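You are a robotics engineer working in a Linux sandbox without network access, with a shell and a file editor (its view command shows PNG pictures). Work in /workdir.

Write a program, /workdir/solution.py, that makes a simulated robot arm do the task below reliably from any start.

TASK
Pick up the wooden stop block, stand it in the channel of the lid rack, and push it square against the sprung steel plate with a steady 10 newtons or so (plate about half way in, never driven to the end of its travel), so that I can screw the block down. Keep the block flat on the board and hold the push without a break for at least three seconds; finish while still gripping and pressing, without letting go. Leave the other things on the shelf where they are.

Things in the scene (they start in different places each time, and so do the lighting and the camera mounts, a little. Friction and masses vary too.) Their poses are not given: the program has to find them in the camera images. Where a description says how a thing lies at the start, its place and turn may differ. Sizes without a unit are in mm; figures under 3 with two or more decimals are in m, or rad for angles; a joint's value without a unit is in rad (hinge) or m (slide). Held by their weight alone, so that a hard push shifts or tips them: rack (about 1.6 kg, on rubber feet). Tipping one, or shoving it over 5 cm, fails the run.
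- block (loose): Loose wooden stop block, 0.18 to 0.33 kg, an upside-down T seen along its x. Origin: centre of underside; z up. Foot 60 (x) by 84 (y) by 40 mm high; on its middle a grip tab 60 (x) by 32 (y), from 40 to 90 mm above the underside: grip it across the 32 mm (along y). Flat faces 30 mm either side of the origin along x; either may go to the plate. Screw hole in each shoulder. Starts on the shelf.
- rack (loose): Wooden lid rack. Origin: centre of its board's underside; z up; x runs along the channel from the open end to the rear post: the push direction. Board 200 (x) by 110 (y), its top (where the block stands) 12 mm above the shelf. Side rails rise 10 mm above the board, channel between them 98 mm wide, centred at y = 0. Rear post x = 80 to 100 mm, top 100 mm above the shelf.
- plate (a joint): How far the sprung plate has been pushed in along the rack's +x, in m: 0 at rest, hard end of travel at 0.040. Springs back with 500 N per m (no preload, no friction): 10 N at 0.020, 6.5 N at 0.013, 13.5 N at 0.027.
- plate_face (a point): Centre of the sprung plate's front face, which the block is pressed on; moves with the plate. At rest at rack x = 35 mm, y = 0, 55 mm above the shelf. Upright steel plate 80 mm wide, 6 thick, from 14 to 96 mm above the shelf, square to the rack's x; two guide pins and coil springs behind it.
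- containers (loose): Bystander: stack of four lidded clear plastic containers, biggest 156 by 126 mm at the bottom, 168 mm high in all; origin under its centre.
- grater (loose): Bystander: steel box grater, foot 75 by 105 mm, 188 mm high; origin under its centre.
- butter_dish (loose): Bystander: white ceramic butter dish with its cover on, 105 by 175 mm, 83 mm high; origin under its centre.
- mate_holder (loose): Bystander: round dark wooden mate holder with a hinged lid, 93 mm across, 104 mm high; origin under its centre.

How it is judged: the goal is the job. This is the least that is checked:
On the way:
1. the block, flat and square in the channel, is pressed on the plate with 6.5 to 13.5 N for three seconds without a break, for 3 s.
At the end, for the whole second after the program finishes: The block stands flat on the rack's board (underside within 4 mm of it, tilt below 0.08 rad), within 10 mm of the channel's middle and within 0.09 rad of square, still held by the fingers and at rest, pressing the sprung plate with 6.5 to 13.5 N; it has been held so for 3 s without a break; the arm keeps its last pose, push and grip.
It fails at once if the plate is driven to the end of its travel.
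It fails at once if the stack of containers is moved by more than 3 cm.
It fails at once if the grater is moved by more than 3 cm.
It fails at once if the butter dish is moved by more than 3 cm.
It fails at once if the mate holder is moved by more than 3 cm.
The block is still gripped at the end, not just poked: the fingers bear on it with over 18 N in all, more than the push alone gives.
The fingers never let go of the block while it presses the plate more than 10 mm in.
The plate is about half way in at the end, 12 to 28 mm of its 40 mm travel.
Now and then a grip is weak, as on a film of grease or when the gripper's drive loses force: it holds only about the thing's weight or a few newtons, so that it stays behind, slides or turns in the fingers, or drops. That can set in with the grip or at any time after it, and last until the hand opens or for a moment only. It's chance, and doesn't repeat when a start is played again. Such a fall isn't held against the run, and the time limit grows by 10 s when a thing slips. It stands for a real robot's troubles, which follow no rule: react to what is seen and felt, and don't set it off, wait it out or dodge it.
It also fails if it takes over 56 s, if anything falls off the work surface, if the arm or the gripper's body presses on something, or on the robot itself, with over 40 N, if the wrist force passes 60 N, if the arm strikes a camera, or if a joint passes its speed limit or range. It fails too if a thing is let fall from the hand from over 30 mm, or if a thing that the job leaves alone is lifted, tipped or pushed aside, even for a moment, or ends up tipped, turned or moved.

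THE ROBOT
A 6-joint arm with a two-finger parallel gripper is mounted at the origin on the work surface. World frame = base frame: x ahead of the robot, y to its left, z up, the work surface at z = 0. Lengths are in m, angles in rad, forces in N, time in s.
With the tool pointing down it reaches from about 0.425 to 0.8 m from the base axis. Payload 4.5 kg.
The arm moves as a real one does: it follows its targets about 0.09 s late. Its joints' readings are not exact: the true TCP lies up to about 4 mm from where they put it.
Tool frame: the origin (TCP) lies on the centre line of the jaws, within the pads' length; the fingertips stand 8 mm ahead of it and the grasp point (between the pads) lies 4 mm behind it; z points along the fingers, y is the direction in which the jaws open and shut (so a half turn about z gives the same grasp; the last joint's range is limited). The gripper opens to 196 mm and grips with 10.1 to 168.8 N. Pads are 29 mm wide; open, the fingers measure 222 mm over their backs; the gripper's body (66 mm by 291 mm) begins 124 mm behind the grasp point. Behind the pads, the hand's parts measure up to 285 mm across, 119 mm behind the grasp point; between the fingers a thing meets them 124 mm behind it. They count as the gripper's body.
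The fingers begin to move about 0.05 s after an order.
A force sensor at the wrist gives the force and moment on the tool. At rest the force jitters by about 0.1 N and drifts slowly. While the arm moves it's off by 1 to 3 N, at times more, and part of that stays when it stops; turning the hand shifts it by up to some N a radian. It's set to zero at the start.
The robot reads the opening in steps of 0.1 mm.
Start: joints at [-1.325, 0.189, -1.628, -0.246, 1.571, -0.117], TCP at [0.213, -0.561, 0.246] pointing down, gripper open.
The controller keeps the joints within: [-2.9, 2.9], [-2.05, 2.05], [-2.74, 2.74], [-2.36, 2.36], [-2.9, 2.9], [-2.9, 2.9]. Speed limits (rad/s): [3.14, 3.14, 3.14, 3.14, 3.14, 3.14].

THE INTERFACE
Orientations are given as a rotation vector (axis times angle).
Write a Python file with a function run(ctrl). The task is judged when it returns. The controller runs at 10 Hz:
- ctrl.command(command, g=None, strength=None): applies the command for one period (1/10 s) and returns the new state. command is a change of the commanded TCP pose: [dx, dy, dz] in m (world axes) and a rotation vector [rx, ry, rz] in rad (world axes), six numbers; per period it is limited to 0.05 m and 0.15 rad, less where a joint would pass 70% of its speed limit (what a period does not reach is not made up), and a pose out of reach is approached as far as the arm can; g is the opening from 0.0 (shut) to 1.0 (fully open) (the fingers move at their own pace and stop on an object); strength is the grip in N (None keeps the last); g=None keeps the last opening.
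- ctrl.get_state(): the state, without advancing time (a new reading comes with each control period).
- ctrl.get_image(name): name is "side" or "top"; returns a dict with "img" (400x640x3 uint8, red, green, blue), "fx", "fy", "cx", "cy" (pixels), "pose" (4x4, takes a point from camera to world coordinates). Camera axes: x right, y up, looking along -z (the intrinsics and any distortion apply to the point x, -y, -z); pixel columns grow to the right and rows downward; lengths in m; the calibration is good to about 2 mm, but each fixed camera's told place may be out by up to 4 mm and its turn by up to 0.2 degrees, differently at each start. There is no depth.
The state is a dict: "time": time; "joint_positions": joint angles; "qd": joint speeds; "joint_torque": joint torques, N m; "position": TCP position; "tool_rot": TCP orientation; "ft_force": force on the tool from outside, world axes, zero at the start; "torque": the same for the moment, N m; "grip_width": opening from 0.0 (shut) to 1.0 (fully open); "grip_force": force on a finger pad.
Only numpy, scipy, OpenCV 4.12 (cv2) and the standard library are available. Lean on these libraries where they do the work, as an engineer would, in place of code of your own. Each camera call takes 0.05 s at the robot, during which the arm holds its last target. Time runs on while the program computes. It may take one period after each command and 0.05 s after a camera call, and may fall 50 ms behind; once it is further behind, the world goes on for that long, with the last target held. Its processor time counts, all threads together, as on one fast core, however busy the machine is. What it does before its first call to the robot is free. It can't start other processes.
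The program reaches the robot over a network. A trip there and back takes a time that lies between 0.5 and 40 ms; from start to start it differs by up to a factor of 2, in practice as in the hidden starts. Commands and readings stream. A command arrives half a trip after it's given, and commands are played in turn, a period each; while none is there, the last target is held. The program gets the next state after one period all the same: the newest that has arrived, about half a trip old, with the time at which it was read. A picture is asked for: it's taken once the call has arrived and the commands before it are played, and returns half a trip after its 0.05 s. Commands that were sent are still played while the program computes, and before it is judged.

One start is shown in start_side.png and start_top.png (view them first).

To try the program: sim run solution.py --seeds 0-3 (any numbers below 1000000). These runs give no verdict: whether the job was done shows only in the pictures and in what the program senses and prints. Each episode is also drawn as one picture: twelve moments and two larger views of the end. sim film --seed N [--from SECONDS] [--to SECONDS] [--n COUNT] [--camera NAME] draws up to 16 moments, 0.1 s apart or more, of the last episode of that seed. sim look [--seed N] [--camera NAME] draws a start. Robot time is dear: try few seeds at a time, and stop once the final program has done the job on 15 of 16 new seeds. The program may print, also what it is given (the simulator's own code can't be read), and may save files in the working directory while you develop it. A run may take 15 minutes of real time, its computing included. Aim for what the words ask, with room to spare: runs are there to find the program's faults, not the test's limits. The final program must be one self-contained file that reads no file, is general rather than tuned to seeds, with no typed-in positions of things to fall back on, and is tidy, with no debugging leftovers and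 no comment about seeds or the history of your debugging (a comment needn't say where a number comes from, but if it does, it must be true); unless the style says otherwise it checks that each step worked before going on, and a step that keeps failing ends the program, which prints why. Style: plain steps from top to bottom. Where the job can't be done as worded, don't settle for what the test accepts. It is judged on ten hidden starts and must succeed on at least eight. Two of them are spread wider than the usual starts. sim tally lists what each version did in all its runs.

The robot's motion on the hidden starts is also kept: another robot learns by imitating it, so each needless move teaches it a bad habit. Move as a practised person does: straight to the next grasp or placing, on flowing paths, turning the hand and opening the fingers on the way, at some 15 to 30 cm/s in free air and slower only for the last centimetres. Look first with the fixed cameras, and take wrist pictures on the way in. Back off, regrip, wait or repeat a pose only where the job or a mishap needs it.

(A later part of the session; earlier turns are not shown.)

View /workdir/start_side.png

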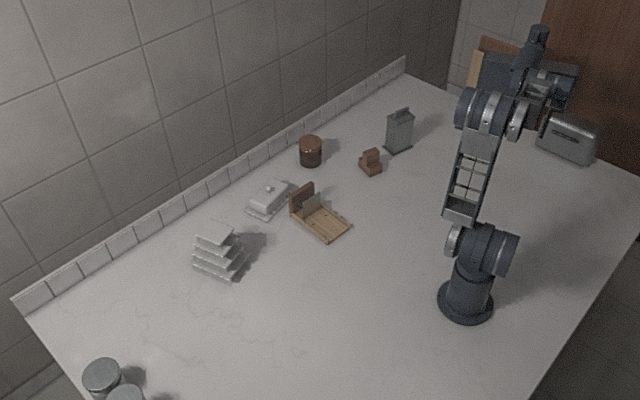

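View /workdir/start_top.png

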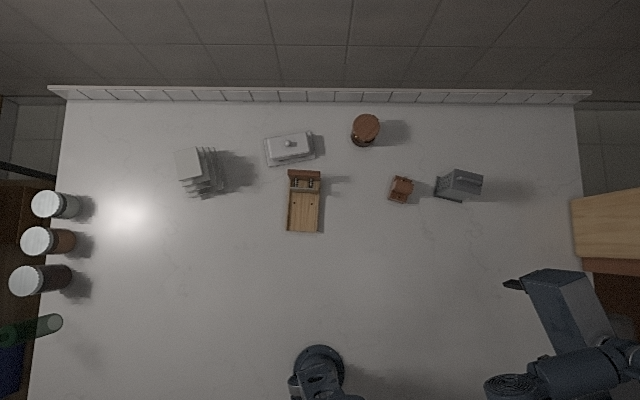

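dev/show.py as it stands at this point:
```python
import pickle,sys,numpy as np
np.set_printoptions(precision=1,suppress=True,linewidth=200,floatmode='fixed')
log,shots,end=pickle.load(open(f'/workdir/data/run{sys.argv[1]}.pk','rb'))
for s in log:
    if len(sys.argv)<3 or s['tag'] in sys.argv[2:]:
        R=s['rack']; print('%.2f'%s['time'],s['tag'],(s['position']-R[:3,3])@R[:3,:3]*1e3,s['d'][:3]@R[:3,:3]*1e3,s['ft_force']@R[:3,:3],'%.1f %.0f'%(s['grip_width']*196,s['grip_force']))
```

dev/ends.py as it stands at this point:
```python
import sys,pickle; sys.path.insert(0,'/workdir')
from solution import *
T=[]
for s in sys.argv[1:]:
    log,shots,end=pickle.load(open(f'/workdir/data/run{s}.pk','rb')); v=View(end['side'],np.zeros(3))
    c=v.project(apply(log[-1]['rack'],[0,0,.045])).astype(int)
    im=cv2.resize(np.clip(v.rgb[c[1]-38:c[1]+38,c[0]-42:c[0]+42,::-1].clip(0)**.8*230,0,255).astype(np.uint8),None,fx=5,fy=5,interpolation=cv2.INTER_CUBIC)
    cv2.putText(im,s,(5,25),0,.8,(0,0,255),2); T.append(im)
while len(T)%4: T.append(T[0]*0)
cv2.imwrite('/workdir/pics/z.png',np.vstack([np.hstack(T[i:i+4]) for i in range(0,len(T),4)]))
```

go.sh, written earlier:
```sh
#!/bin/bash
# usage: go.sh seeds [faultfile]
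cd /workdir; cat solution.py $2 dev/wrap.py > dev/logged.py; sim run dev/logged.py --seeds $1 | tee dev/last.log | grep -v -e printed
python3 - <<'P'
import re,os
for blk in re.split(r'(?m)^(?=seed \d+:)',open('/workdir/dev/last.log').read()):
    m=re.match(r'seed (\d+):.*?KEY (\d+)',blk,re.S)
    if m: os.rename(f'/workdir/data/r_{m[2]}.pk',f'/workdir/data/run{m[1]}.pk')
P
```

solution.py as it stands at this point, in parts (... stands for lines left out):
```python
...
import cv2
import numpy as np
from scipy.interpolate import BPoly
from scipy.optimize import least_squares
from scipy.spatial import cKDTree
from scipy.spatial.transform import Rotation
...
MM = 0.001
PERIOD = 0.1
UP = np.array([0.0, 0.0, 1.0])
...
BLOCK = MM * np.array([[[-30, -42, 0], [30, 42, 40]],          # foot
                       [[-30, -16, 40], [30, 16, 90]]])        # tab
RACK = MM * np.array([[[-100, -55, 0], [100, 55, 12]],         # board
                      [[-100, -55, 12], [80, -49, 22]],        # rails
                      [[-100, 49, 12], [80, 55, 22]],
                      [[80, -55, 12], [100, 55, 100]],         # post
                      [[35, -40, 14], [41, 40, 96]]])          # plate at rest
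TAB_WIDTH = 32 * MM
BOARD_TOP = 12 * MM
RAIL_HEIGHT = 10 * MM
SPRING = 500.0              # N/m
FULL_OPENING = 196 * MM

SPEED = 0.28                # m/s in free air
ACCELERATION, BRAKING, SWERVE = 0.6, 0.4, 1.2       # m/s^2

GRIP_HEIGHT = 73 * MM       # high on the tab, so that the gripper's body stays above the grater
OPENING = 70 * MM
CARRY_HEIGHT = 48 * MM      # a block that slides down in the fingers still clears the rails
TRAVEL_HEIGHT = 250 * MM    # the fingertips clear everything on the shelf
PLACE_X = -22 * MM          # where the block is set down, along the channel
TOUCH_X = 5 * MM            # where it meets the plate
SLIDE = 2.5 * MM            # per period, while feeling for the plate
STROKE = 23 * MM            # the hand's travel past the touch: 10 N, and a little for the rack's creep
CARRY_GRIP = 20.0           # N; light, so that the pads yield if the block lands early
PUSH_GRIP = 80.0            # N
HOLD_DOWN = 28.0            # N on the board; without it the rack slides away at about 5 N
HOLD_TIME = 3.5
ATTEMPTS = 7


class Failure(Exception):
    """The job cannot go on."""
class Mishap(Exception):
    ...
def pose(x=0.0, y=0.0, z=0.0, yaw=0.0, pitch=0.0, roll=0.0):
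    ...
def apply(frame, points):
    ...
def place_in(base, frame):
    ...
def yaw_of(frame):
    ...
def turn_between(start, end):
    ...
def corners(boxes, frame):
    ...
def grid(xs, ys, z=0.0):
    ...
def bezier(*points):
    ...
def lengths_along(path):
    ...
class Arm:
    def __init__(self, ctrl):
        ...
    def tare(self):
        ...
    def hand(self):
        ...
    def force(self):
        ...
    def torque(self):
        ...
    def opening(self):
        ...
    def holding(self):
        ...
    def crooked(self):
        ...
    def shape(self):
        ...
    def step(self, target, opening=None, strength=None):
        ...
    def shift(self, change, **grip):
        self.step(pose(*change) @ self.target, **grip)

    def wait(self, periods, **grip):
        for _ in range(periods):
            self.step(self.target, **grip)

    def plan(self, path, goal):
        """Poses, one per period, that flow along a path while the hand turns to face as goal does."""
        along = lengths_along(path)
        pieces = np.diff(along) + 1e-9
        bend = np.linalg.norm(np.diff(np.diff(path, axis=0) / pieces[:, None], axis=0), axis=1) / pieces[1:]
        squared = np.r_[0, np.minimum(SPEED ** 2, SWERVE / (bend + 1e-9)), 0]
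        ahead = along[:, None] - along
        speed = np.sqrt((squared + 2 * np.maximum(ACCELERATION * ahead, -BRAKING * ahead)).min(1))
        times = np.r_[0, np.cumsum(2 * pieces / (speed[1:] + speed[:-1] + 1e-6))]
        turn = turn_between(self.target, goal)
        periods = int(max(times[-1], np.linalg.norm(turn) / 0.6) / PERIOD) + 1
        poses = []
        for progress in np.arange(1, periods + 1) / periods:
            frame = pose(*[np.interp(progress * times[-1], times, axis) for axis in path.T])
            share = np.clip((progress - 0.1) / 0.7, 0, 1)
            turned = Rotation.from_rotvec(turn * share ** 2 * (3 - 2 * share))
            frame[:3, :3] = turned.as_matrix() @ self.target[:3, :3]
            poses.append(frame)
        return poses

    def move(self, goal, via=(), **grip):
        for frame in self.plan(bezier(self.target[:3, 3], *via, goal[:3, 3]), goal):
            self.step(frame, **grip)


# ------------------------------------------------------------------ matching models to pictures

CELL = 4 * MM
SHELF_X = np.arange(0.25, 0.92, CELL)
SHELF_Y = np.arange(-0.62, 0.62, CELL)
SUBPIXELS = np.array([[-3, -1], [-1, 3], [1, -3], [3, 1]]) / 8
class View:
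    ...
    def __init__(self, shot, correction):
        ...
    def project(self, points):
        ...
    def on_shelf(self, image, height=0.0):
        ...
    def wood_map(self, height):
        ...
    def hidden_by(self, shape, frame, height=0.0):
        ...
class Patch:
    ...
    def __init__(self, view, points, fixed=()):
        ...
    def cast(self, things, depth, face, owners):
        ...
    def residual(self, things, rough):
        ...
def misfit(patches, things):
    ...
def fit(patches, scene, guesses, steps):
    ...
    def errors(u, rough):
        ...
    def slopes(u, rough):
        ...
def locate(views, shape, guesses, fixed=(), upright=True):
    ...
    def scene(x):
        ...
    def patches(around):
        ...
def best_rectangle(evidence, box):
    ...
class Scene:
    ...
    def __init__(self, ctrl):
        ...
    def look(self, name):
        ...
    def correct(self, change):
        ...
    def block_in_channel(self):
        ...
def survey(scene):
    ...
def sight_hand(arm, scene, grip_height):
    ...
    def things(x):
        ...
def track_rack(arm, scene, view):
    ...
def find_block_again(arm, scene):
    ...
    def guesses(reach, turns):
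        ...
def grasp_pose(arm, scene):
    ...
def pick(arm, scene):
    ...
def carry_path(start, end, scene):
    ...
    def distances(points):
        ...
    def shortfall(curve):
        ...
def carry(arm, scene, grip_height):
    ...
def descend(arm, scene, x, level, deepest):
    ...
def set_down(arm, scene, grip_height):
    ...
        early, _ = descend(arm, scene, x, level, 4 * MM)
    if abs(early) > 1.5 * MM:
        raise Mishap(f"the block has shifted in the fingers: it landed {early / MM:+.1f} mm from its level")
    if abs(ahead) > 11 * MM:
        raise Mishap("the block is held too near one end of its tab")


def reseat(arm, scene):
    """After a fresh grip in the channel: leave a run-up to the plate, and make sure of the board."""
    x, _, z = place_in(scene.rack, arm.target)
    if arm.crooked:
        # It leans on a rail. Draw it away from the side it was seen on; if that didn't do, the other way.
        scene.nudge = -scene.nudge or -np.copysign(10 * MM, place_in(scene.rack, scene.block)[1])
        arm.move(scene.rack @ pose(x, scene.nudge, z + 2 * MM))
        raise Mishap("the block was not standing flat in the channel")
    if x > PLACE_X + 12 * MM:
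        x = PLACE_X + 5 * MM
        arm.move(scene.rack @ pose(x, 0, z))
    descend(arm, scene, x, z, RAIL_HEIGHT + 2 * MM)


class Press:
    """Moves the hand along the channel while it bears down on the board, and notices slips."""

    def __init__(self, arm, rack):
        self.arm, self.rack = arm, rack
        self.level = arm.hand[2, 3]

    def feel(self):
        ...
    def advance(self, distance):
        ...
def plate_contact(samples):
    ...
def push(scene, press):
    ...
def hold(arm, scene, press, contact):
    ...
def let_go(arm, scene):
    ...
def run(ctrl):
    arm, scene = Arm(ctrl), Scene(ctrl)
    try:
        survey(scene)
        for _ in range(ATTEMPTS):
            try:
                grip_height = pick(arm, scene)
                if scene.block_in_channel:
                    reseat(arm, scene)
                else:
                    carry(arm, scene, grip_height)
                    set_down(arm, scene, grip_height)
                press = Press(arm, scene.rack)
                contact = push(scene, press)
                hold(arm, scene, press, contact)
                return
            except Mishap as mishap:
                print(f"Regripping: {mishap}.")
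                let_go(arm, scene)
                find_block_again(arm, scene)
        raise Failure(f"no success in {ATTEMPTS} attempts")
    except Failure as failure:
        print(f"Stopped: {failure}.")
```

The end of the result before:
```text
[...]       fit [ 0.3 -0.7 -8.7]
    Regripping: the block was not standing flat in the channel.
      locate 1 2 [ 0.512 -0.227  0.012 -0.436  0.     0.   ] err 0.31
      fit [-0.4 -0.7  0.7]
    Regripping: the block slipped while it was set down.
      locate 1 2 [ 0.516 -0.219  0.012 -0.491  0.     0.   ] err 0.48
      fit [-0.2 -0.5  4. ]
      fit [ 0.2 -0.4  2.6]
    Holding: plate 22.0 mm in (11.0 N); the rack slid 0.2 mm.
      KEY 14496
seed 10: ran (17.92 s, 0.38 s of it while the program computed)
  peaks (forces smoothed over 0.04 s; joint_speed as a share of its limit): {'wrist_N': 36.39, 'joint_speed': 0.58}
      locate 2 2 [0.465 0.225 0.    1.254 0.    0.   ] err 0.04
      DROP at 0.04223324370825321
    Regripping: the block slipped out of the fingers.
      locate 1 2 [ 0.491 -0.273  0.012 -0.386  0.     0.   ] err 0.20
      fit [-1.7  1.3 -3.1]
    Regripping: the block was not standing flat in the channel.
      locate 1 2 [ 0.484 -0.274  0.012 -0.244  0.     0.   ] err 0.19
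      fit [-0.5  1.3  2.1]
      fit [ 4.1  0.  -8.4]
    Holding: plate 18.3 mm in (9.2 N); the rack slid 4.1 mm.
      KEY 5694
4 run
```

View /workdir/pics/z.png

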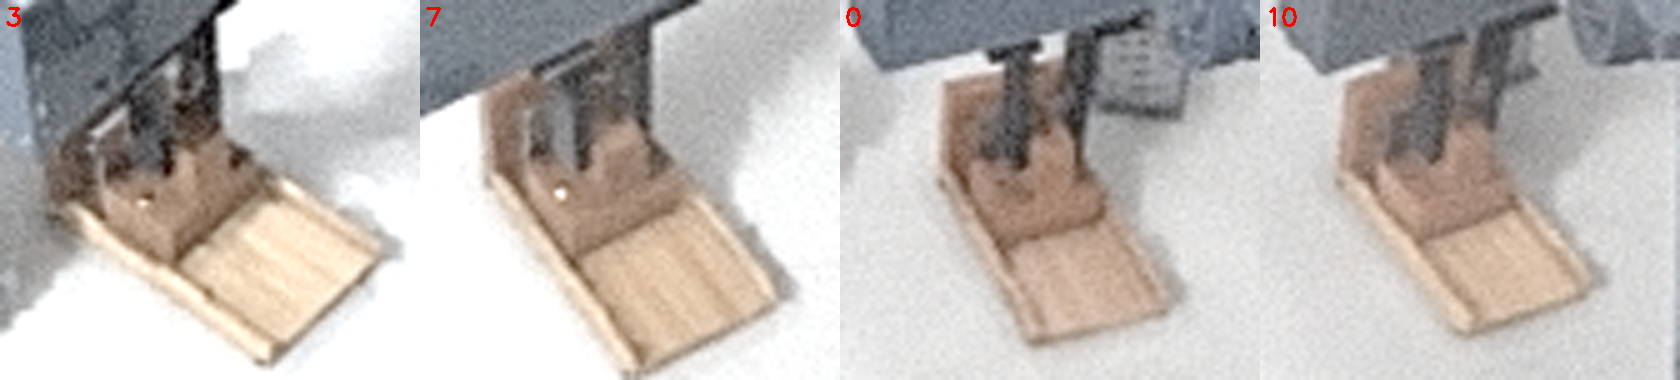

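```bash
cd /workdir; python3 - <<'E'
s=open('solution.py').read()
a=s.index("def reseat("); b=s.index("class Press:")
s=s[:a]+'''def reseat(arm, scene, grip_height):
    """After a fresh grip in the channel: centre the block, leave a run-up to the plate, and feel for the board."""
    if arm.crooked:
        # It leans on a rail. Draw it away from the side it was seen on; if that didn't do, the other way.
        scene.nudge = -scene.nudge or -np.copysign(10 * MM, place_in(scene.rack, scene.block)[1])
        arm.move(arm.target @ pose(0, scene.nudge, 2 * MM))
        raise Mishap("the block was not standing flat in the channel")
    ahead = sight_hand(arm, scene, grip_height)
    x, _, z = place_in(scene.rack, arm.target)
    x = min(x, PLACE_X + 5 * MM - ahead)
    arm.move(scene.rack @ pose(x, 0, z))
    descend(arm, scene, x, z, RAIL_HEIGHT + 2 * MM)


'''+s[b:]
s=s.replace("reseat(arm, scene)","reseat(arm, scene, grip_height)")
open('solution.py','w').write(s)
E
dev/go.sh 0,9 dev/f_drop.py | grep -v -e 'locate 1 5' -e drawn; awk 'length>120' solution.py; sed -n '/^# -* looking/,$p' solution.py
```

```text
seed 0: ran (18.27 s, 0.43 s of it while the program computed)
  peaks (forces smoothed over 0.04 s; joint_speed as a share of its limit): {'wrist_N': 44.64, 'joint_speed': 0.55}
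      locate 2 2 [ 0.524  0.125  0.    -1.604  0.     0.   ] err 0.04
      DROP at 0.042550136475396454
    Regripping: the block slipped out of the fingers.
      locate 1 2 [ 0.522 -0.219  0.012 -0.546  0.     0.   ] err 0.30
      fit [-0.2 -0.4 -4.7]
    Regripping: the block was not standing flat in the channel.
      locate 1 2 [ 0.511 -0.222  0.012 -0.417  0.     0.   ] err 0.35
      fit [ 0.4 -1.4 -7.1]
      fit [6.  0.3 0.5 0.  0. ]
      fit [-0.6 -0.8 -1.2]
    Holding: plate 22.8 mm in (11.4 N); the rack slid -0.6 mm.
      KEY 14496
seed 9: stopped at 8.28 s: the force at the wrist passed 60 N (8.28 s, 0.47 s of it while the program computed)
  peaks (forces smoothed over 0.04 s; joint_speed as a share of its limit): {'wrist_N': 62.76, 'joint_speed': 0.39}
      locate 2 2 [ 0.459 -0.216  0.     1.052  0.     0.   ] err 0.06
      DROP at 0.0027937091411483345
      fit [-1.7 10.3 -7.7  0.   0. ]
    Regripping: the block slipped while it was set down.
      locate 1 2 [0.522 0.285 0.012 0.335 0.    0.   ] err 0.41
      fit [ 0.2 -2.2 -9.7]
2 run
    post, plate = (apply(scene.rack, np.linspace([low[0], low[1], 0], [low[0], high[1], 0], 12)) for low, high in RACK[3:])
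# ------------------------------------------------------------------ looking

class Scene:
    """Where things are, in the arm's own coordinates, and how far out each camera is from those."""

    def __init__(self, ctrl):
        self.ctrl = ctrl
        self.correction = {"top": np.zeros(3), "side": np.zeros(3)}
        self.rack = self.block = self.obstacles = None
        self.creep = 0.0        # how far the rack slid under the last push
        self.nudge = 0.0        # how the block was last drawn off a rail

    def look(self, name):
        return View(self.ctrl.get_image(name), self.correction[name])

    def correct(self, change):
        """Take it that the cameras saw everything short of its place by this much."""
        self.rack = pose(*change) @ self.rack
        self.correction = {name: old + change for name, old in self.correction.items()}

    @property
    def block_in_channel(self):
        x, y, _ = place_in(self.rack, self.block)
        askew = abs(np.sin(yaw_of(self.block) - yaw_of(self.rack)))
        return -75 * MM < x < 30 * MM and abs(y) < 16 * MM and askew < 0.3


def survey(scene):
    """Find the rack, the block and the other things, with the arm still out of the way."""
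    top, side = scene.look("top"), scene.look("side")

    guess = best_rectangle(top.wood_map(BOARD_TOP + RAIL_HEIGHT), RACK[0])
    guesses = [np.r_[apply(pose(*guess), [slide * MM, 0, 0]), guess[3] + turn]
               for slide in (-15, 0, 15) for turn in (0, np.pi)]
    from_top, error = locate([top], RACK, guesses)
    from_side, _ = locate([side], RACK, [from_top])
    if error > 0.6 or np.linalg.norm((from_top - from_side)[:2]) > 40 * MM:
        raise Failure("the rack can't be made out in the pictures")
    rack = 0.65 * from_top + 0.35 * from_side
    scene.rack = pose(*rack)
    for name, view, seen in (("top", top, from_top), ("side", side, from_side)):
        scene.correction[name] = (rack - seen)[:3]
        view.camera = pose(*scene.correction[name]) @ view.camera

    # The mate holder is wooden too, so unless the likeliest patch of wood matches well, try the next.
    wood = top.wood_map(40 * MM) * ~top.hidden_by(RACK, scene.rack, 40 * MM)
    matches = []
    for _ in range(2):
        guess = best_rectangle(wood, BLOCK[0])
        guesses = [guess + [0, 0, 0, turn] for turn in np.arange(8) * np.pi / 8]
        matches.append(locate([top, side], BLOCK, guesses, [(RACK, scene.rack)]))
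        block, error = min(matches, key=lambda match: match[1])
        if error < 0.12:
            break
        wood *= ~top.hidden_by(BLOCK, pose(*guess), 40 * MM)
    if error > 0.45:
        raise Failure("the block can't be made out in the pictures")
    scene.block = pose(*block)

    # The bare shelf and its shadows look the same from both cameras; whatever stands on it doesn't.
    first, second = (np.log(cv2.GaussianBlur(view.on_shelf(view.rgb).mean(2), (0, 0), 1) + 0.05)
                     for view in (top, side))
    difference = np.uint8(np.clip(128 + 200 * (first - second), 0, 255))
    raised = np.uint8(cv2.absdiff(difference, cv2.medianBlur(difference, 61)) > 25)
    for view in (top, side):
        raised[view.hidden_by(RACK, scene.rack) | view.hidden_by(BLOCK, scene.block)] = 0
    scene.obstacles = grid(SHELF_X, SHELF_Y)[cv2.morphologyEx(raised, cv2.MORPH_OPEN, np.ones((4, 4))) > 0]


def sight_hand(arm, scene, grip_height):
    """See the hand and the rack in one picture, which cancels the errors of camera and arm.

    Returns how far ahead of the pads' middle the block is held.
    """
    hand, shape = arm.hand, arm.shape

    def things(x):
        seen = pose(x[0], x[1]) @ hand
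        return [(shape, seen), (BLOCK, seen @ pose(x[2], 0, x[3], pitch=x[4]) @ pose(z=-grip_height))]

    points = np.vstack([corners(BLOCK, hand @ pose(z=-grip_height)), apply(hand, 40 * MM * UP)])
    patches = [Patch(scene.look("side"), points, [(RACK, scene.rack)])]
    guesses = [np.array([x, y, 0, 0, 0]) * MM for x in (-7, 0, 7) for y in (-7, 0, 7)]
    best = fit(patches, things, guesses, np.array([MM, MM, MM, 0, 0]))
    slid = [np.r_[best[:3], drop * MM, pitch] for drop in (-8, -16) for pitch in (-0.3, 0, 0.3)]
    if min(misfit(patches, things(x)) for x in slid) < 0.8 * misfit(patches, things(best)):
        best = fit(patches, things, slid, np.array([MM, MM, MM, MM, 0.02]))
    scene.correct(np.array([-best[0], -best[1], 0]))
    return best[2]


def track_rack(arm, scene, view):
    """Follow the rack by its open half, which the hand doesn't hide. Returns how far it has gone along its x."""
    old = scene.rack
    points = corners(MM * np.array([[[-100, -55, 0], [0, 55, 22]]]), old)
    patches = [Patch(view, points, [(arm.shape, arm.hand), (BLOCK, scene.block)])]
    guesses = [np.array([x * MM, 0, 0]) for x in (0, 6, 12)]
    x, y, yaw = fit(patches, lambda x: [(RACK, old @ pose(x[0], x[1], yaw=x[2]))], guesses, np.array([MM, MM, 0.01]))
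    knocked = abs(y) > 4 * MM or abs(yaw) > 0.035       # anything less is within this fit's error
    scene.rack = old @ (pose(x, y, yaw=yaw) if knocked else pose(x))
    return x


def find_block_again(arm, scene):
    """Find the block near where it was last held: from the side, or else by making way for both cameras."""
    def guesses(reach, turns):
        offsets = np.arange(-reach, reach + 1, 12) * MM
        for x, y, _ in apply(scene.block, grid(offsets, offsets)).reshape(-1, 3):
            on_rack = np.all(np.abs(place_in(scene.rack, pose(x, y))) < RACK[0, 1])
            for turn in turns:
                yield x, y, BOARD_TOP * on_rack, yaw_of(scene.block) + turn

    side = scene.look("side")
    fixed = [(RACK, scene.rack), (arm.shape, arm.hand)]
    if scene.block_in_channel:
        nearby = [(*apply(scene.rack, [x * MM, 0, BOARD_TOP]), yaw_of(scene.rack)) for x in range(-70, 10, 5)]
    else:
        nearby = guesses(36, (-0.3, 0, 0.3))
    block, error = locate([side], BLOCK, nearby, fixed)
    if error > (0.7 if scene.block_in_channel else 0.3):
        above = np.r_[arm.target[:2, 3], TRAVEL_HEIGHT]
        arm.move(pose(yaw=-0.65) @ pose(*above, yaw_of(arm.target)), via=[above, above])
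        top, side = scene.look("top"), scene.look("side")
        wider = guesses(60, np.arange(4) * np.pi / 4)
        block, error = locate([top, side], BLOCK, wider, [(RACK, scene.rack)], upright=False)
        if error > 0.7 or pose(*block)[2, 2] < 0.8:
            raise Failure("the block fell, and can't be found standing up")
    scene.block = pose(*block)
    track_rack(arm, scene, side)


# ------------------------------------------------------------------ the steps

def grasp_pose(arm, scene):
    if scene.block_in_channel:
        return scene.rack @ pose(place_in(scene.rack, scene.block)[0], 0, BOARD_TOP + GRIP_HEIGHT)
    # Of the two ways round, take the one with less turning that the last joint can reach.
    x, y, z = apply(scene.block, GRIP_HEIGHT * UP)
    yaws = [yaw for yaw in yaw_of(scene.block) + np.pi * np.arange(-2, 3) if abs(np.arctan2(y, x) - yaw) < 2.5]
    return pose(x, y, z, min(yaws, key=lambda yaw: abs(yaw - yaw_of(arm.target)) + 1.2 * abs(yaw - yaw_of(scene.rack))))


def pick(arm, scene):
    """Grip the tab. Returns the TCP's height above the block's underside."""
    goal = grasp_pose(arm, scene)
    start, end = arm.target[:3, 3], goal[:3, 3]
    via = []
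    if np.linalg.norm((start - end)[:2]) > 25 * MM or abs(place_in(goal, arm.target)[1]) > 10 * MM:
        height = max(start[2], end[2] + 50 * MM)
        middle = (start + end)[:2] / 2
        middle *= max(1, min(np.hypot(*start[:2]), np.hypot(*end[:2])) / np.hypot(*middle))     # round the base
        via = [np.r_[middle, height], np.r_[end[:2], height], end + 0.6 * (height - end[2]) * UP]
        if start[2] < end[2] + 30 * MM:
            via = [np.r_[start[:2], height]] * 2 + via
    arm.move(goal, via, opening=OPENING)

    for _ in range(10):
        before = arm.opening
        arm.wait(1, opening=0.0, strength=CARRY_GRIP)
        if arm.state["grip_force"] > 1 and (arm.opening < TAB_WIDTH + MM or before - arm.opening < 0.2 * MM):
            break
    if np.linalg.norm(arm.hand[:3, 3] - end) > 8 * MM:
        raise Failure("the arm can't reach the block")
    if not arm.holding:
        raise Mishap(f"the fingers closed to {arm.opening / MM:.0f} mm, not on the tab")
    return arm.hand[2, 3] - end[2] + GRIP_HEIGHT


def carry_path(start, end, scene):
    """The straightest low curve that keeps the block clear of everything, or else an arc over it all."""
    post, plate = (apply(scene.rack, np.linspace([low[0], low[1], 0], [low[0], high[1], 0], 12)) for low, high in RACK[3:])
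    obstacles = np.vstack([scene.obstacles, plate, post, post + 20 * MM * scene.rack[:3, 0]])[:, :2]

    def distances(points):
        """From the nearest of the points to each obstacle, and to the ground that's too near the base."""
        return np.r_[cKDTree(points[:, :2]).query(obstacles)[0], np.hypot(*points.T[:2]).min() - 0.32]

    def shortfall(curve):
        return max(0, (wanted - distances(curve[::4])).max())

    wanted = np.minimum(62 * MM, distances(np.array([start, end])) - 2 * MM)
    middle = (start + end) / 2
    inward = np.r_[-middle[:2] / np.hypot(*middle[:2]), 0]
    curves = [bezier(start, start + share * (end - start) + bow * inward, end)
              for bow in sorted(np.arange(-0.1, 0.25, 0.025), key=abs) for share in (0.5, 0.75, 0.25)]
    path = min(curves, key=shortfall)
    height = max(end[2], start[2] + CARRY_HEIGHT - BOARD_TOP)
    if shortfall(path) > 12 * MM:
        path, height = curves[0], TRAVEL_HEIGHT + 30 * MM

    # Rise and sink along quarter ellipses.
    along = lengths_along(path[:, :2])
    span = min(50 * MM, along[-1] / 2)
    rise, sink = (np.sqrt(1 - (1 - np.minimum(run / span, 1)) ** 2) for run in (along, along[-1] - along))
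    path[:, 2] = height - (height - start[2]) * (1 - rise) - (height - end[2]) * (1 - sink)
    return path


def carry(arm, scene, grip_height):
    """Bring the block over the channel, square to the rack."""
    goal = scene.rack @ pose(PLACE_X, 0, CARRY_HEIGHT + grip_height)
    for frame in arm.plan(carry_path(arm.target[:3, 3], goal[:3, 3], scene), goal) + [goal]:
        motion = frame[:3, 3] - arm.target[:3, 3]
        arm.step(frame)
        if not arm.holding:
            for share in (0.6, 0.2):
                arm.shift(share * motion, opening=OPENING)
            raise Mishap("the block slipped out of the fingers")
        scene.block = arm.hand @ pose(z=-grip_height)


def descend(arm, scene, x, level, deepest):
    """Sink to the channel's middle at x, slowing towards the level where the board should be felt.

    Returns how far above that level the block was stopped, and to which side of its middle.
    """
    arm.tare()
    goal = scene.rack @ pose(x, 0, level)
    speed = 0.0
    while arm.force[2] < 4:
        gap = arm.target[2, 3] - level
        if gap < -deepest or not arm.holding:
            raise Mishap("the block slipped while it was set down")
        speed = min(speed + 0.03, np.clip(3.5 * gap, 0.008, 0.07))
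        frame = goal.copy()
        frame[:3, 3] = np.r_[0.55 * arm.target[:2, 3] + 0.45 * goal[:2, 3], level + gap - speed * PERIOD]
        arm.step(frame)
    arm.shift(max(0, arm.hand[2, 3] - 2 * MM - arm.target[2, 3]) * UP)
    lever = -0.27 * UP          # from the sensor to the block's underside
    side = np.sign((arm.torque - np.cross(lever, arm.force)) @ scene.rack[:3, 0])
    return arm.hand[2, 3] - level, side


def set_down(arm, scene, grip_height):
    """Line the block up with the channel and stand it on the board."""
    ahead = sight_hand(arm, scene, grip_height)
    x, level = PLACE_X - ahead, BOARD_TOP + grip_height
    scene.block = scene.rack @ pose(PLACE_X, 0, BOARD_TOP)
    early, side = descend(arm, scene, x, level, 4 * MM)
    if abs(early - RAIL_HEIGHT) < 1.5 * MM:
        print("The block met a rail; moving over.")
        scene.correct(-side * 7 * MM * scene.rack[:3, 1])
        arm.move(scene.rack @ pose(x, 0, level + RAIL_HEIGHT + 3 * MM), via=[arm.target[:3, 3] + 8 * MM * UP])
        arm.wait(1)
        early, _ = descend(arm, scene, x, level, 4 * MM)
    if abs(early) > 1.5 * MM:
        raise Mishap(f"the block has shifted in the fingers: it landed {early / MM:+.1f} mm from its level")
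    if abs(ahead) > 11 * MM:
        raise Mishap("the block is held too near one end of its tab")


def reseat(arm, scene, grip_height):
    """After a fresh grip in the channel: centre the block, leave a run-up to the plate, and feel for the board."""
    if arm.crooked:
        # It leans on a rail. Draw it away from the side it was seen on; if that didn't do, the other way.
        scene.nudge = -scene.nudge or -np.copysign(10 * MM, place_in(scene.rack, scene.block)[1])
        arm.move(arm.target @ pose(0, scene.nudge, 2 * MM))
        raise Mishap("the block was not standing flat in the channel")
    ahead = sight_hand(arm, scene, grip_height)
    x, _, z = place_in(scene.rack, arm.target)
    x = min(x, PLACE_X + 5 * MM - ahead)
    arm.move(scene.rack @ pose(x, 0, z))
    descend(arm, scene, x, z, RAIL_HEIGHT + 2 * MM)


class Press:
    """Moves the hand along the channel while it bears down on the board, and notices slips."""

    def __init__(self, arm, rack):
        self.arm, self.rack = arm, rack
        self.level = arm.hand[2, 3]

    def feel(self):
        """The hand's place along the channel, its push along it, and its push on the board."""
        load = self.arm.force
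        return place_in(self.rack, self.arm.hand)[0], -load @ self.rack[:3, 0], load[2]

    def advance(self, distance):
        lift = np.clip((self.feel()[2] - HOLD_DOWN) * 0.04 * MM, -0.6 * MM, 0.6 * MM)
        self.arm.shift(distance * self.rack[:3, 0] + lift * UP, strength=PUSH_GRIP)
        if self.arm.hand[2, 3] < self.level - 1.0 * MM or not self.arm.holding:
            raise Mishap("the block slipped while it was pressed")
        if self.arm.crooked:
            raise Mishap("the block is crooked between the pads")


def plate_contact(samples):
    """Where the hand was when the block met the plate: from there, the spring adds to the board's friction."""
    x, push, down = np.array(samples).T
    candidates = np.arange(x[0], x[-1] + MM, 0.25 * MM)
    friction = push - SPRING * np.maximum(x - candidates[:, None], 0)
    errors = friction - np.outer(friction @ down / (down @ down), down)
    return candidates[np.square(errors).sum(1).argmin()]


def push(scene, press):
    """Slide the block up to the plate and drive the plate half way in. Returns the hand's place at contact."""
    for share in (0, 0.6, 1):
        press.advance(share * SLIDE)
    samples = []
    while True:
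        press.advance(SLIDE)
        samples.append(press.feel())
        contact, x = plate_contact(samples), samples[-1][0]
        if x - contact > 6 * MM and len(samples) > 4 or x > TOUCH_X + 20 * MM:
            break
    if not samples[1][0] < contact < TOUCH_X + 12 * MM:
        raise Mishap("the plate was not felt where it should be")
    # The rack's feet can barely hold 10 N plus the block's friction, but its inertia can, for one brisk stroke.
    stroke = STROKE + np.clip(scene.creep - 3 * MM, 0, 5 * MM)
    press.advance(contact + stroke - x - SLIDE)         # the hand is one period behind its target
    for _ in range(3):
        press.advance(0.0)
    return contact


def hold(arm, scene, press, contact):
    """Check how far the plate is in, and keep it there."""
    x, _, _ = press.feel()
    scene.block = press.rack @ pose(TOUCH_X + x - contact, 0, BOARD_TOP)
    scene.creep = track_rack(arm, scene, scene.look("side"))
    depth = x - contact - scene.creep
    if not 15 * MM < depth < 25 * MM:
        raise Mishap(f"the plate is {depth / MM:.0f} mm in, and the rack slid {scene.creep / MM:.0f} mm")
    for _ in range(round(HOLD_TIME / PERIOD)):
        press.advance(0.0)
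        if press.feel()[2] < HOLD_DOWN / 2:
            raise Mishap("the grip gave way during the hold")
    print(f"Holding: plate {depth / MM:.1f} mm in ({SPRING * depth:.1f} N); the rack slid {scene.creep / MM:.1f} mm.")


def let_go(arm, scene):
    """Take any load off the board and the plate, then open the fingers."""
    if arm.holding and scene.block_in_channel:
        x, y, z = place_in(scene.rack, arm.hand)
        arm.shift(max(0, z - arm.target[2, 3]) * UP)
        if x > PLACE_X + 12 * MM:
            arm.move(scene.rack @ pose(PLACE_X + 5 * MM, y, z))
    arm.wait(4, opening=OPENING)


def run(ctrl):
    arm, scene = Arm(ctrl), Scene(ctrl)
    try:
        survey(scene)
        for _ in range(ATTEMPTS):
            try:
                grip_height = pick(arm, scene)
                if scene.block_in_channel:
                    reseat(arm, scene, grip_height)
                else:
                    carry(arm, scene, grip_height)
                    set_down(arm, scene, grip_height)
                press = Press(arm, scene.rack)
                contact = push(scene, press)
                hold(arm, scene, press, contact)
                return
            except Mishap as mishap:
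                print(f"Regripping: {mishap}.")
                let_go(arm, scene)
                find_block_again(arm, scene)
        raise Failure(f"no success in {ATTEMPTS} attempts")
    except Failure as failure:
        print(f"Stopped: {failure}.")
```

```bash
cd /workdir; sim film --seed 9 --from 6.0 --to 8.3 --n 12; ls -t pics | head -3; ls -lt data | head -4; python3 dev/show.py 0 push | head -30 | tail -22
```

```text
picture: /workdir/pics/part_2_9.png
part_2_9.png
film_87_9.png
film_87_0.png
total 213764
-rw-r--r-- 1 agent agent  6243903 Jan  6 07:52 run0.pk
-rw-r--r-- 1 agent agent  7022542 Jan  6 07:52 run7.pk
-rw-r--r-- 1 agent agent  5473845 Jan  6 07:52 run10.pk
11.22 push [-27.1   0.1  86.0] [ 0.0  0.0 -0.6] [-5.4  0.5 14.7] 31.7 80
11.32 push [-26.9   0.1  86.0] [ 1.5 -0.0 -0.6] [-9.9 -0.1 23.8] 31.7 80
11.43 push [-25.2  -0.0  86.0] [ 2.5 -0.0 -0.3] [-9.9 -0.4 25.7] 31.7 80
11.53 push [-22.5  -0.2  86.0] [ 2.5 -0.0 -0.2] [-10.0  -0.2  26.1] 31.7 80
11.62 push [-19.7  -0.4  86.0] [ 2.5 -0.0 -0.2] [-10.7  -0.2  28.7] 31.7 80
11.72 push [-17.1  -0.6  86.0] [ 2.5 -0.0 -0.1] [-10.4  -0.1  29.8] 31.7 80
11.82 push [-14.5  -0.8  86.0] [ 2.5 -0.0 -0.1] [-11.1  -0.2  30.0] 31.7 80
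11.93 push [-12.0  -0.9  86.0] [ 2.5 -0.0 -0.1] [-10.6  -0.3  30.3] 31.7 80
12.03 push [-9.4 -0.9 86.0] [ 2.5 -0.0 -0.0] [-11.0  -0.9  30.0] 31.7 80
12.12 push [-6.9 -0.9 86.0] [ 2.5 -0.0 -0.1] [-10.9  -0.6  30.6] 31.7 80
12.22 push [-4.4 -1.0 86.0] [ 2.5 -0.0 -0.0] [-11.6  -0.5  30.9] 31.7 80
12.32 push [-1.9 -1.0 86.0] [ 2.5 -0.0 -0.0] [-12.0  -0.2  30.9] 31.7 80
12.43 push [ 0.6 -1.0 86.0] [ 2.5 -0.0 -0.0] [-12.0  -0.5  30.6] 31.7 80
12.53 push [ 3.1 -1.0 86.0] [ 2.5 -0.0 -0.0] [-11.6  -0.2  30.7] 31.7 80
12.62 push [ 5.6 -1.0 86.0] [ 2.5 -0.0 -0.0] [-12.7  -0.6  31.8] 31.7 80
12.72 push [ 8.1 -1.0 86.0] [ 2.5 -0.0  0.0] [-14.2  -0.6  33.3] 31.7 80
12.82 push [10.4 -1.0 86.0] [ 2.5 -0.0  0.1] [-15.4  -0.4  33.9] 31.7 80
12.93 push [14.4 -1.1 86.0] [14.4 -0.0  0.1] [-21.6  -1.4  36.5] 31.7 80
13.03 push [24.5 -1.2 85.9] [0.0 0.0 0.2] [-19.3  -0.9  37.6] 31.7 80
13.12 push [26.4 -1.1 85.9] [0.0 0.0 0.3] [-24.0  -0.8  38.7] 31.7 80
13.22 push [26.4 -1.1 85.9] [0.0 0.0 0.3] [-21.8  -1.0  36.3] 31.7 80
```

View /workdir/pics/part_2_9.png

```bash
cd /workdir; python3 - <<'E'
import cv2
im=cv2.imread('pics/part_2_9.png'); print(im.shape); h=im.shape[0]//3; w=300
T=[cv2.resize(im[r*h+95:r*h+175,c*w+90:c*w+170],None,fx=5,fy=5,interpolation=cv2.INTER_CUBIC) for r in range(3) for c in range(4)]
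import numpy as np
cv2.imwrite('pics/z.png',cv2.convertScaleAbs(np.vstack([np.hstack(T[i:i+4]) for i in (0,4,8)]),alpha=1.5))
E
```

View /workdir/pics/z.png

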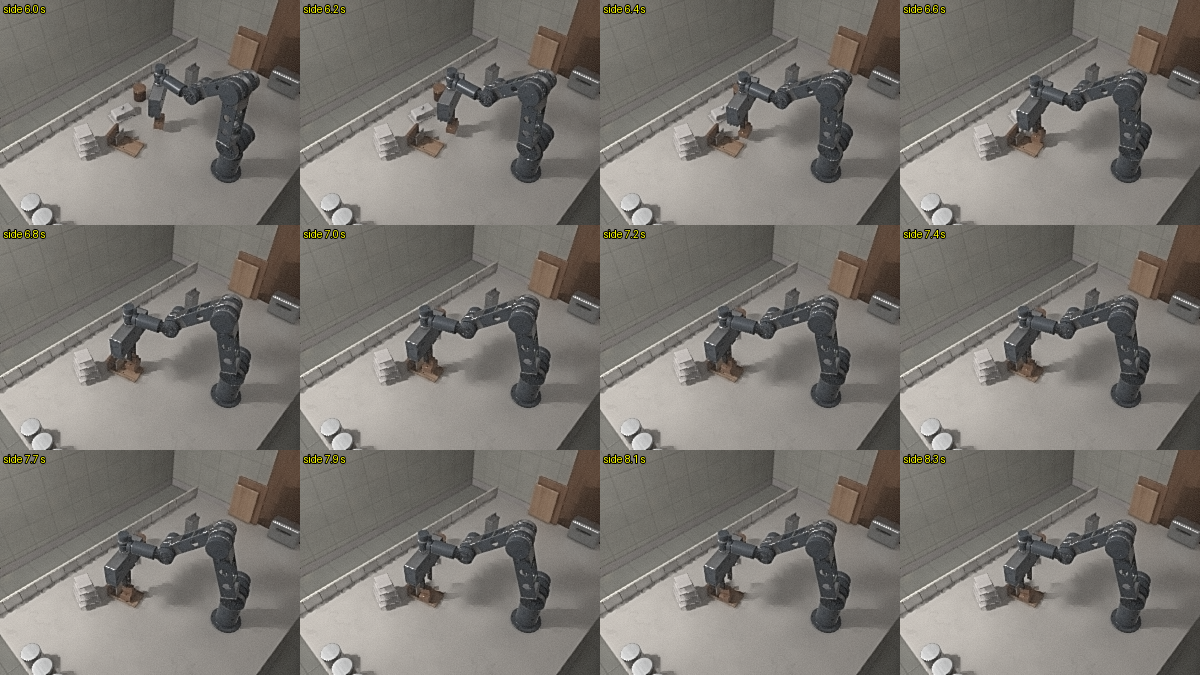

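```text
(675, 1200, 3)
```

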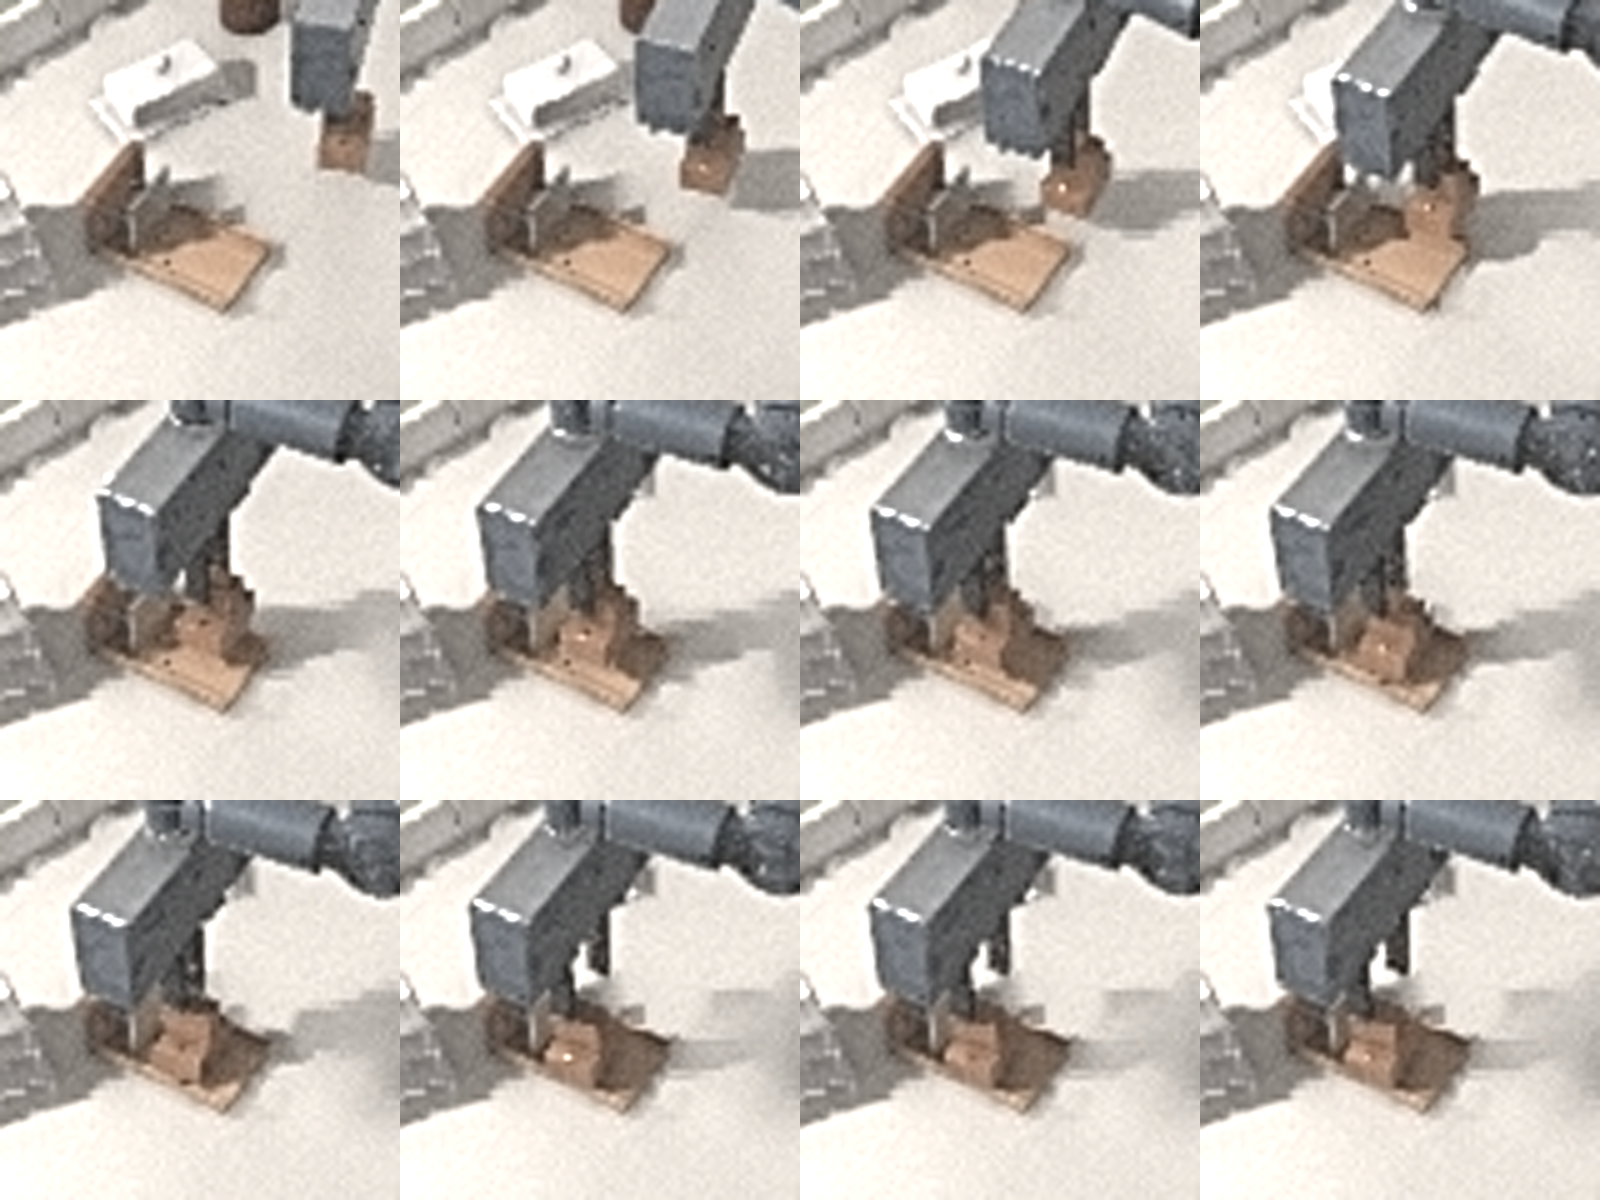

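```bash
cd /workdir; python3 - <<'E'
s=open('solution.py').read()
def rep(a,b):
    global s
    assert s.count(a)==1,a
    s=s.replace(a,b)
rep('''    def plan(self, path, goal):
        """Poses, one per period, that flow along a path while the hand turns to face as goal does."""
''','''    def plan(self, path, goal, slow_end=0.0):
        """Poses, one per period, that flow along a path while the hand turns to face as goal does."""
''')
rep('''        squared = np.r_[0, np.minimum(SPEED ** 2, SWERVE / (bend + 1e-9)), 0]
''','''        limit = np.where(along[-1] - along[1:-1] < slow_end, FEELING_SPEED, SPEED)
        squared = np.r_[0, np.minimum(limit ** 2, SWERVE / (bend + 1e-9)), 0]
''')
rep('''via=(), **grip):
        for frame in self.plan(bezier(self.target[:3, 3], *via, goal[:3, 3]), goal):
            self.step(frame, **grip)
''','''via=()):
        for frame in self.plan(bezier(self.target[:3, 3], *via, goal[:3, 3]), goal):
            self.step(frame)
''')
rep("SPEED = 0.28                # m/s in free air\n","SPEED = 0.28                # m/s in free air\nFEELING_SPEED = 0.03        # m/s where the fingers might meet something\n")
rep("OPENING = 70 * MM\n","OPENING = 70 * MM\nWIDE_OPENING = 100 * MM     # after a mishap, when the block may stand askew\n")
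rep("def pick(arm, scene):","def pick(arm, scene, wary):")
rep('''    arm.move(goal, via, opening=OPENING)

''','''    arm.tare()
    for frame in arm.plan(bezier(start, *via, end), goal, slow_end=40 * MM if wary else 0.0):
        arm.step(frame, opening=WIDE_OPENING if wary else OPENING)
        if arm.force[2] > 10:
            arm.step(pose(z=5 * MM) @ arm.hand)
            raise Mishap("a finger came down on something")

    arm.tare()
''')
rep('''    arm.tare()
    goal = scene.rack @ pose(x, 0, level)''','''    goal = scene.rack @ pose(x, 0, level)''')
rep('''    scene.block = scene.rack @ pose(PLACE_X, 0, BOARD_TOP)
''','''    scene.block = scene.rack @ pose(PLACE_X, 0, BOARD_TOP)
    arm.tare()
''')
rep("arm.shift(share * motion, opening=OPENING)","arm.shift(share * motion, opening=WIDE_OPENING)")
rep("arm.wait(4, opening=OPENING)","arm.wait(4, opening=WIDE_OPENING)")
rep("for _ in range(ATTEMPTS):","for attempt in range(ATTEMPTS):")
rep("= pick(arm, scene)","= pick(arm, scene, wary=attempt > 0)")
rep('''        nearby = [(*apply(scene.rack, [x * MM, 0, BOARD_TOP]), yaw_of(scene.rack)) for x in range(-70, 10, 5)]
''','''        places = apply(scene.rack, grid(np.arange(-70, 10, 5) * MM, np.array([-10, 0, 10]) * MM, BOARD_TOP))
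        nearby = [(*place, yaw_of(scene.rack)) for place in places.reshape(-1, 3)]
''')
rep("abs(place_in(goal, arm.target)[1]) > 10 * MM","abs(place_in(goal, arm.target)[1]) > 15 * MM")
rep('''    post, plate = (apply(scene.rack, np.linspace([low[0], low[1], 0], [low[0], high[1], 0], 12)) for low, high in RACK[3:])
    obstacles = np.vstack([scene.obstacles, plate, post, post + 20 * MM * scene.rack[:3, 0]])[:, :2]
''','''    post_and_plate = [grid(box[:, 0], np.linspace(*box[:, 1], 12)).reshape(-1, 3) for box in RACK[3:]]
    obstacles = np.vstack([scene.obstacles, apply(scene.rack, np.vstack(post_and_plate))])[:, :2]
''')
rep("HOLD_DOWN = 28.0 ","HOLD_DOWN = 26.0 ")
rep("x, push, down = np.array(samples).T","x, forward, down = np.array(samples).T")
rep("friction = push - SPRING","friction = forward - SPRING")
rep("if x - contact > 6 * MM and len(samples) > 4 or","if (x - contact > 6 * MM and len(samples) > 4) or")
open('solution.py','w').write(s)
E
dev/go.sh 9,3,12,110 dev/f_drop.py | grep -v -e 'locate 1 5' -e drawn; dev/go.sh 5,6 dev/f_hold.py | grep -v -e 'locate 1 5' -e drawn; python3 dev/ends.py 9 3 12 110 5 6
```

View /workdir/pics/z.png

```text
seed 9: stopped at 8.47 s: the force at the wrist passed 60 N (8.47 s, 0.54 s of it while the program computed)
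  peaks (forces smoothed over 0.04 s; joint_speed as a share of its limit): {'wrist_N': 60.64, 'joint_speed': 0.39}
      locate 2 2 [ 0.459 -0.216  0.     1.052  0.     0.   ] err 0.06
      DROP at 0.002807550585546534
      fit [-1.5 10.3 -9.1  0.   0. ]
    Regripping: the block slipped while it was set down.
      locate 1 2 [0.523 0.285 0.012 0.358 0.    0.   ] err 0.44
      fit [  1.6  -2.3 -12.9]
seed 3: ran (18.42 s, 0.68 s of it while the program computed)
  peaks (forces smoothed over 0.04 s; joint_speed as a share of its limit): {'wrist_N': 35.99, 'joint_speed': 0.23}
      locate 2 2 [ 0.538 -0.23   0.     0.148  0.     0.   ] err 0.07
      DROP at 0.0682596534352459
    Regripping: the block slipped out of the fingers.
      locate 1 2 [0.502 0.247 0.012 0.074 0.    0.   ] err 0.18
      fit [ 0.1 -2.1 -4.5]
    Regripping: the block was not standing flat in the channel.
      locate 1 2 [0.496 0.267 0.012 0.078 0.    0.   ] err 0.26
      fit [-0.1 -1.3 -6.3]
      fit [0.2 0.  0.1 0.  0. ]
      fit [ 1.1 -2.  -7. ]
    Holding: plate 21.0 mm in (10.5 N); the rack slid 1.1 mm.
      KEY 51133
seed 12: ran (28.3 s, 1.05 s of it while the program computed)
  peaks (forces smoothed over 0.04 s; joint_speed as a share of its limit): {'wrist_N': 37.57, 'joint_speed': 0.39}
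      locate 2 2 [ 0.541 -0.055  0.     0.939  0.     0.   ] err 0.05
    Regripping: the block slipped out of the fingers.
      locate 1 2 [ 0.533 -0.053  0.    -2.155  0.     0.   ] err 0.09
      fit [-2.1 -1.3 10. ]
      DROP at 0.046997850077858505
    Regripping: the block slipped out of the fingers.
      locate 1 2 [ 0.393  0.208  0.012 -0.386  0.     0.   ] err 0.19
      fit [ 0.6 -0.6  6.4]
      fit [-1.8  1.8 -0.4  0.   0. ]
    Regripping: the block slipped while it was pressed.
      locate 1 2 [ 0.408  0.214  0.012 -0.325  0.     0.   ] err 0.26
      fit [ 4.1 -2.7 25.8]
      fit [ 0.2  1.1 -1.7  0.   0. ]
    Regripping: the block slipped while it was pressed.
      locate 1 2 [ 0.409  0.21   0.012 -0.332  0.     0.   ] err 0.22
      fit [-0.9 -2.5 21.6]
      fit [-1.8  1.6  1.4  0.   0. ]
      fit [ 0.7 -3.6 30.1]
    Holding: plate 21.0 mm in (10.5 N); the rack slid 0.7 mm.
      KEY 75449
seed 110: ran (20.31 s, 0.72 s of it while the program computed)
  peaks (forces smoothed over 0.04 s; joint_speed as a share of its limit): {'wrist_N': 38.38, 'joint_speed': 0.25}
      locate 2 2 [ 0.494 -0.283  0.    -1.054  0.     0.   ] err 0.05
      DROP at 0.06987900769949147
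    Regripping: the block slipped out of the fingers.
      locate 1 2 [0.419 0.158 0.012 0.152 0.    0.   ] err 0.16
      fit [-0.5 -1.8 -9.3]
      fit [  2.2 -11.5   5.1   0.    0. ]
    Regripping: the block slipped while it was set down.
      locate 1 2 [0.428 0.196 0.012 0.033 0.    0.   ] err 0.37
      fit [  0.3  -2.  -11.7]
      fit [-3.6  4.3  3.7  0.   0. ]
      fit [  0.   -2.1 -16.5]
    Holding: plate 21.8 mm in (10.9 N); the rack slid 0.0 mm.
      KEY 66677
4 run
seed 5: ran (23.85 s, 0.64 s of it while the program computed)
  peaks (forces smoothed over 0.04 s; joint_speed as a share of its limit): {'wrist_N': 37.36, 'joint_speed': 0.24}
      locate 2 2 [ 0.602 -0.258  0.    -0.684  0.     0.   ] err 0.09
    Regripping: the block slipped out of the fingers.
      locate 1 2 [ 0.604 -0.256  0.    -0.676  0.     0.   ] err 0.15
      fit [-1.3 -2.1  7.7]
      fit [ 1.7  0.2 -3.8  0.   0. ]
      fit [  4.1  -2.7 -11.2]
    Regripping: the grip gave way during the hold.
      locate 1 2 [ 0.461  0.087  0.012 -0.27   0.     0.   ] err 0.25
      fit [-1.3  0.7 11.3]
      fit [ 1.  -0.5 -4.2  0.   0. ]
      fit [ 6.  -2.1 17. ]
    Holding: plate 17.4 mm in (8.7 N); the rack slid 6.0 mm.
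      KEY 48539
seed 6: ran (18.84 s, 0.42 s of it while the program computed)
  peaks (forces smoothed over 0.04 s; joint_speed as a share of its limit): {'wrist_N': 35.05, 'joint_speed': 0.44}
      locate 2 2 [ 0.526  0.162  0.    -0.907  0.     0.   ] err 0.04
      fit [ 2.1 -0.4  1.8  0.   0. ]
    Regripping: the block slipped while it was pressed.
      locate 1 2 [ 0.499 -0.177  0.012 -0.15   0.     0.   ] err 0.22
      fit [ -2.1  -0.2 -11.9]
      fit [-0.5  0.2  1.8  0.   0. ]
      fit [  4.   -1.6 -12.4]
    Holding: plate 18.4 mm in (9.2 N); the rack slid 4.0 mm.
      KEY 43277
2 run
```

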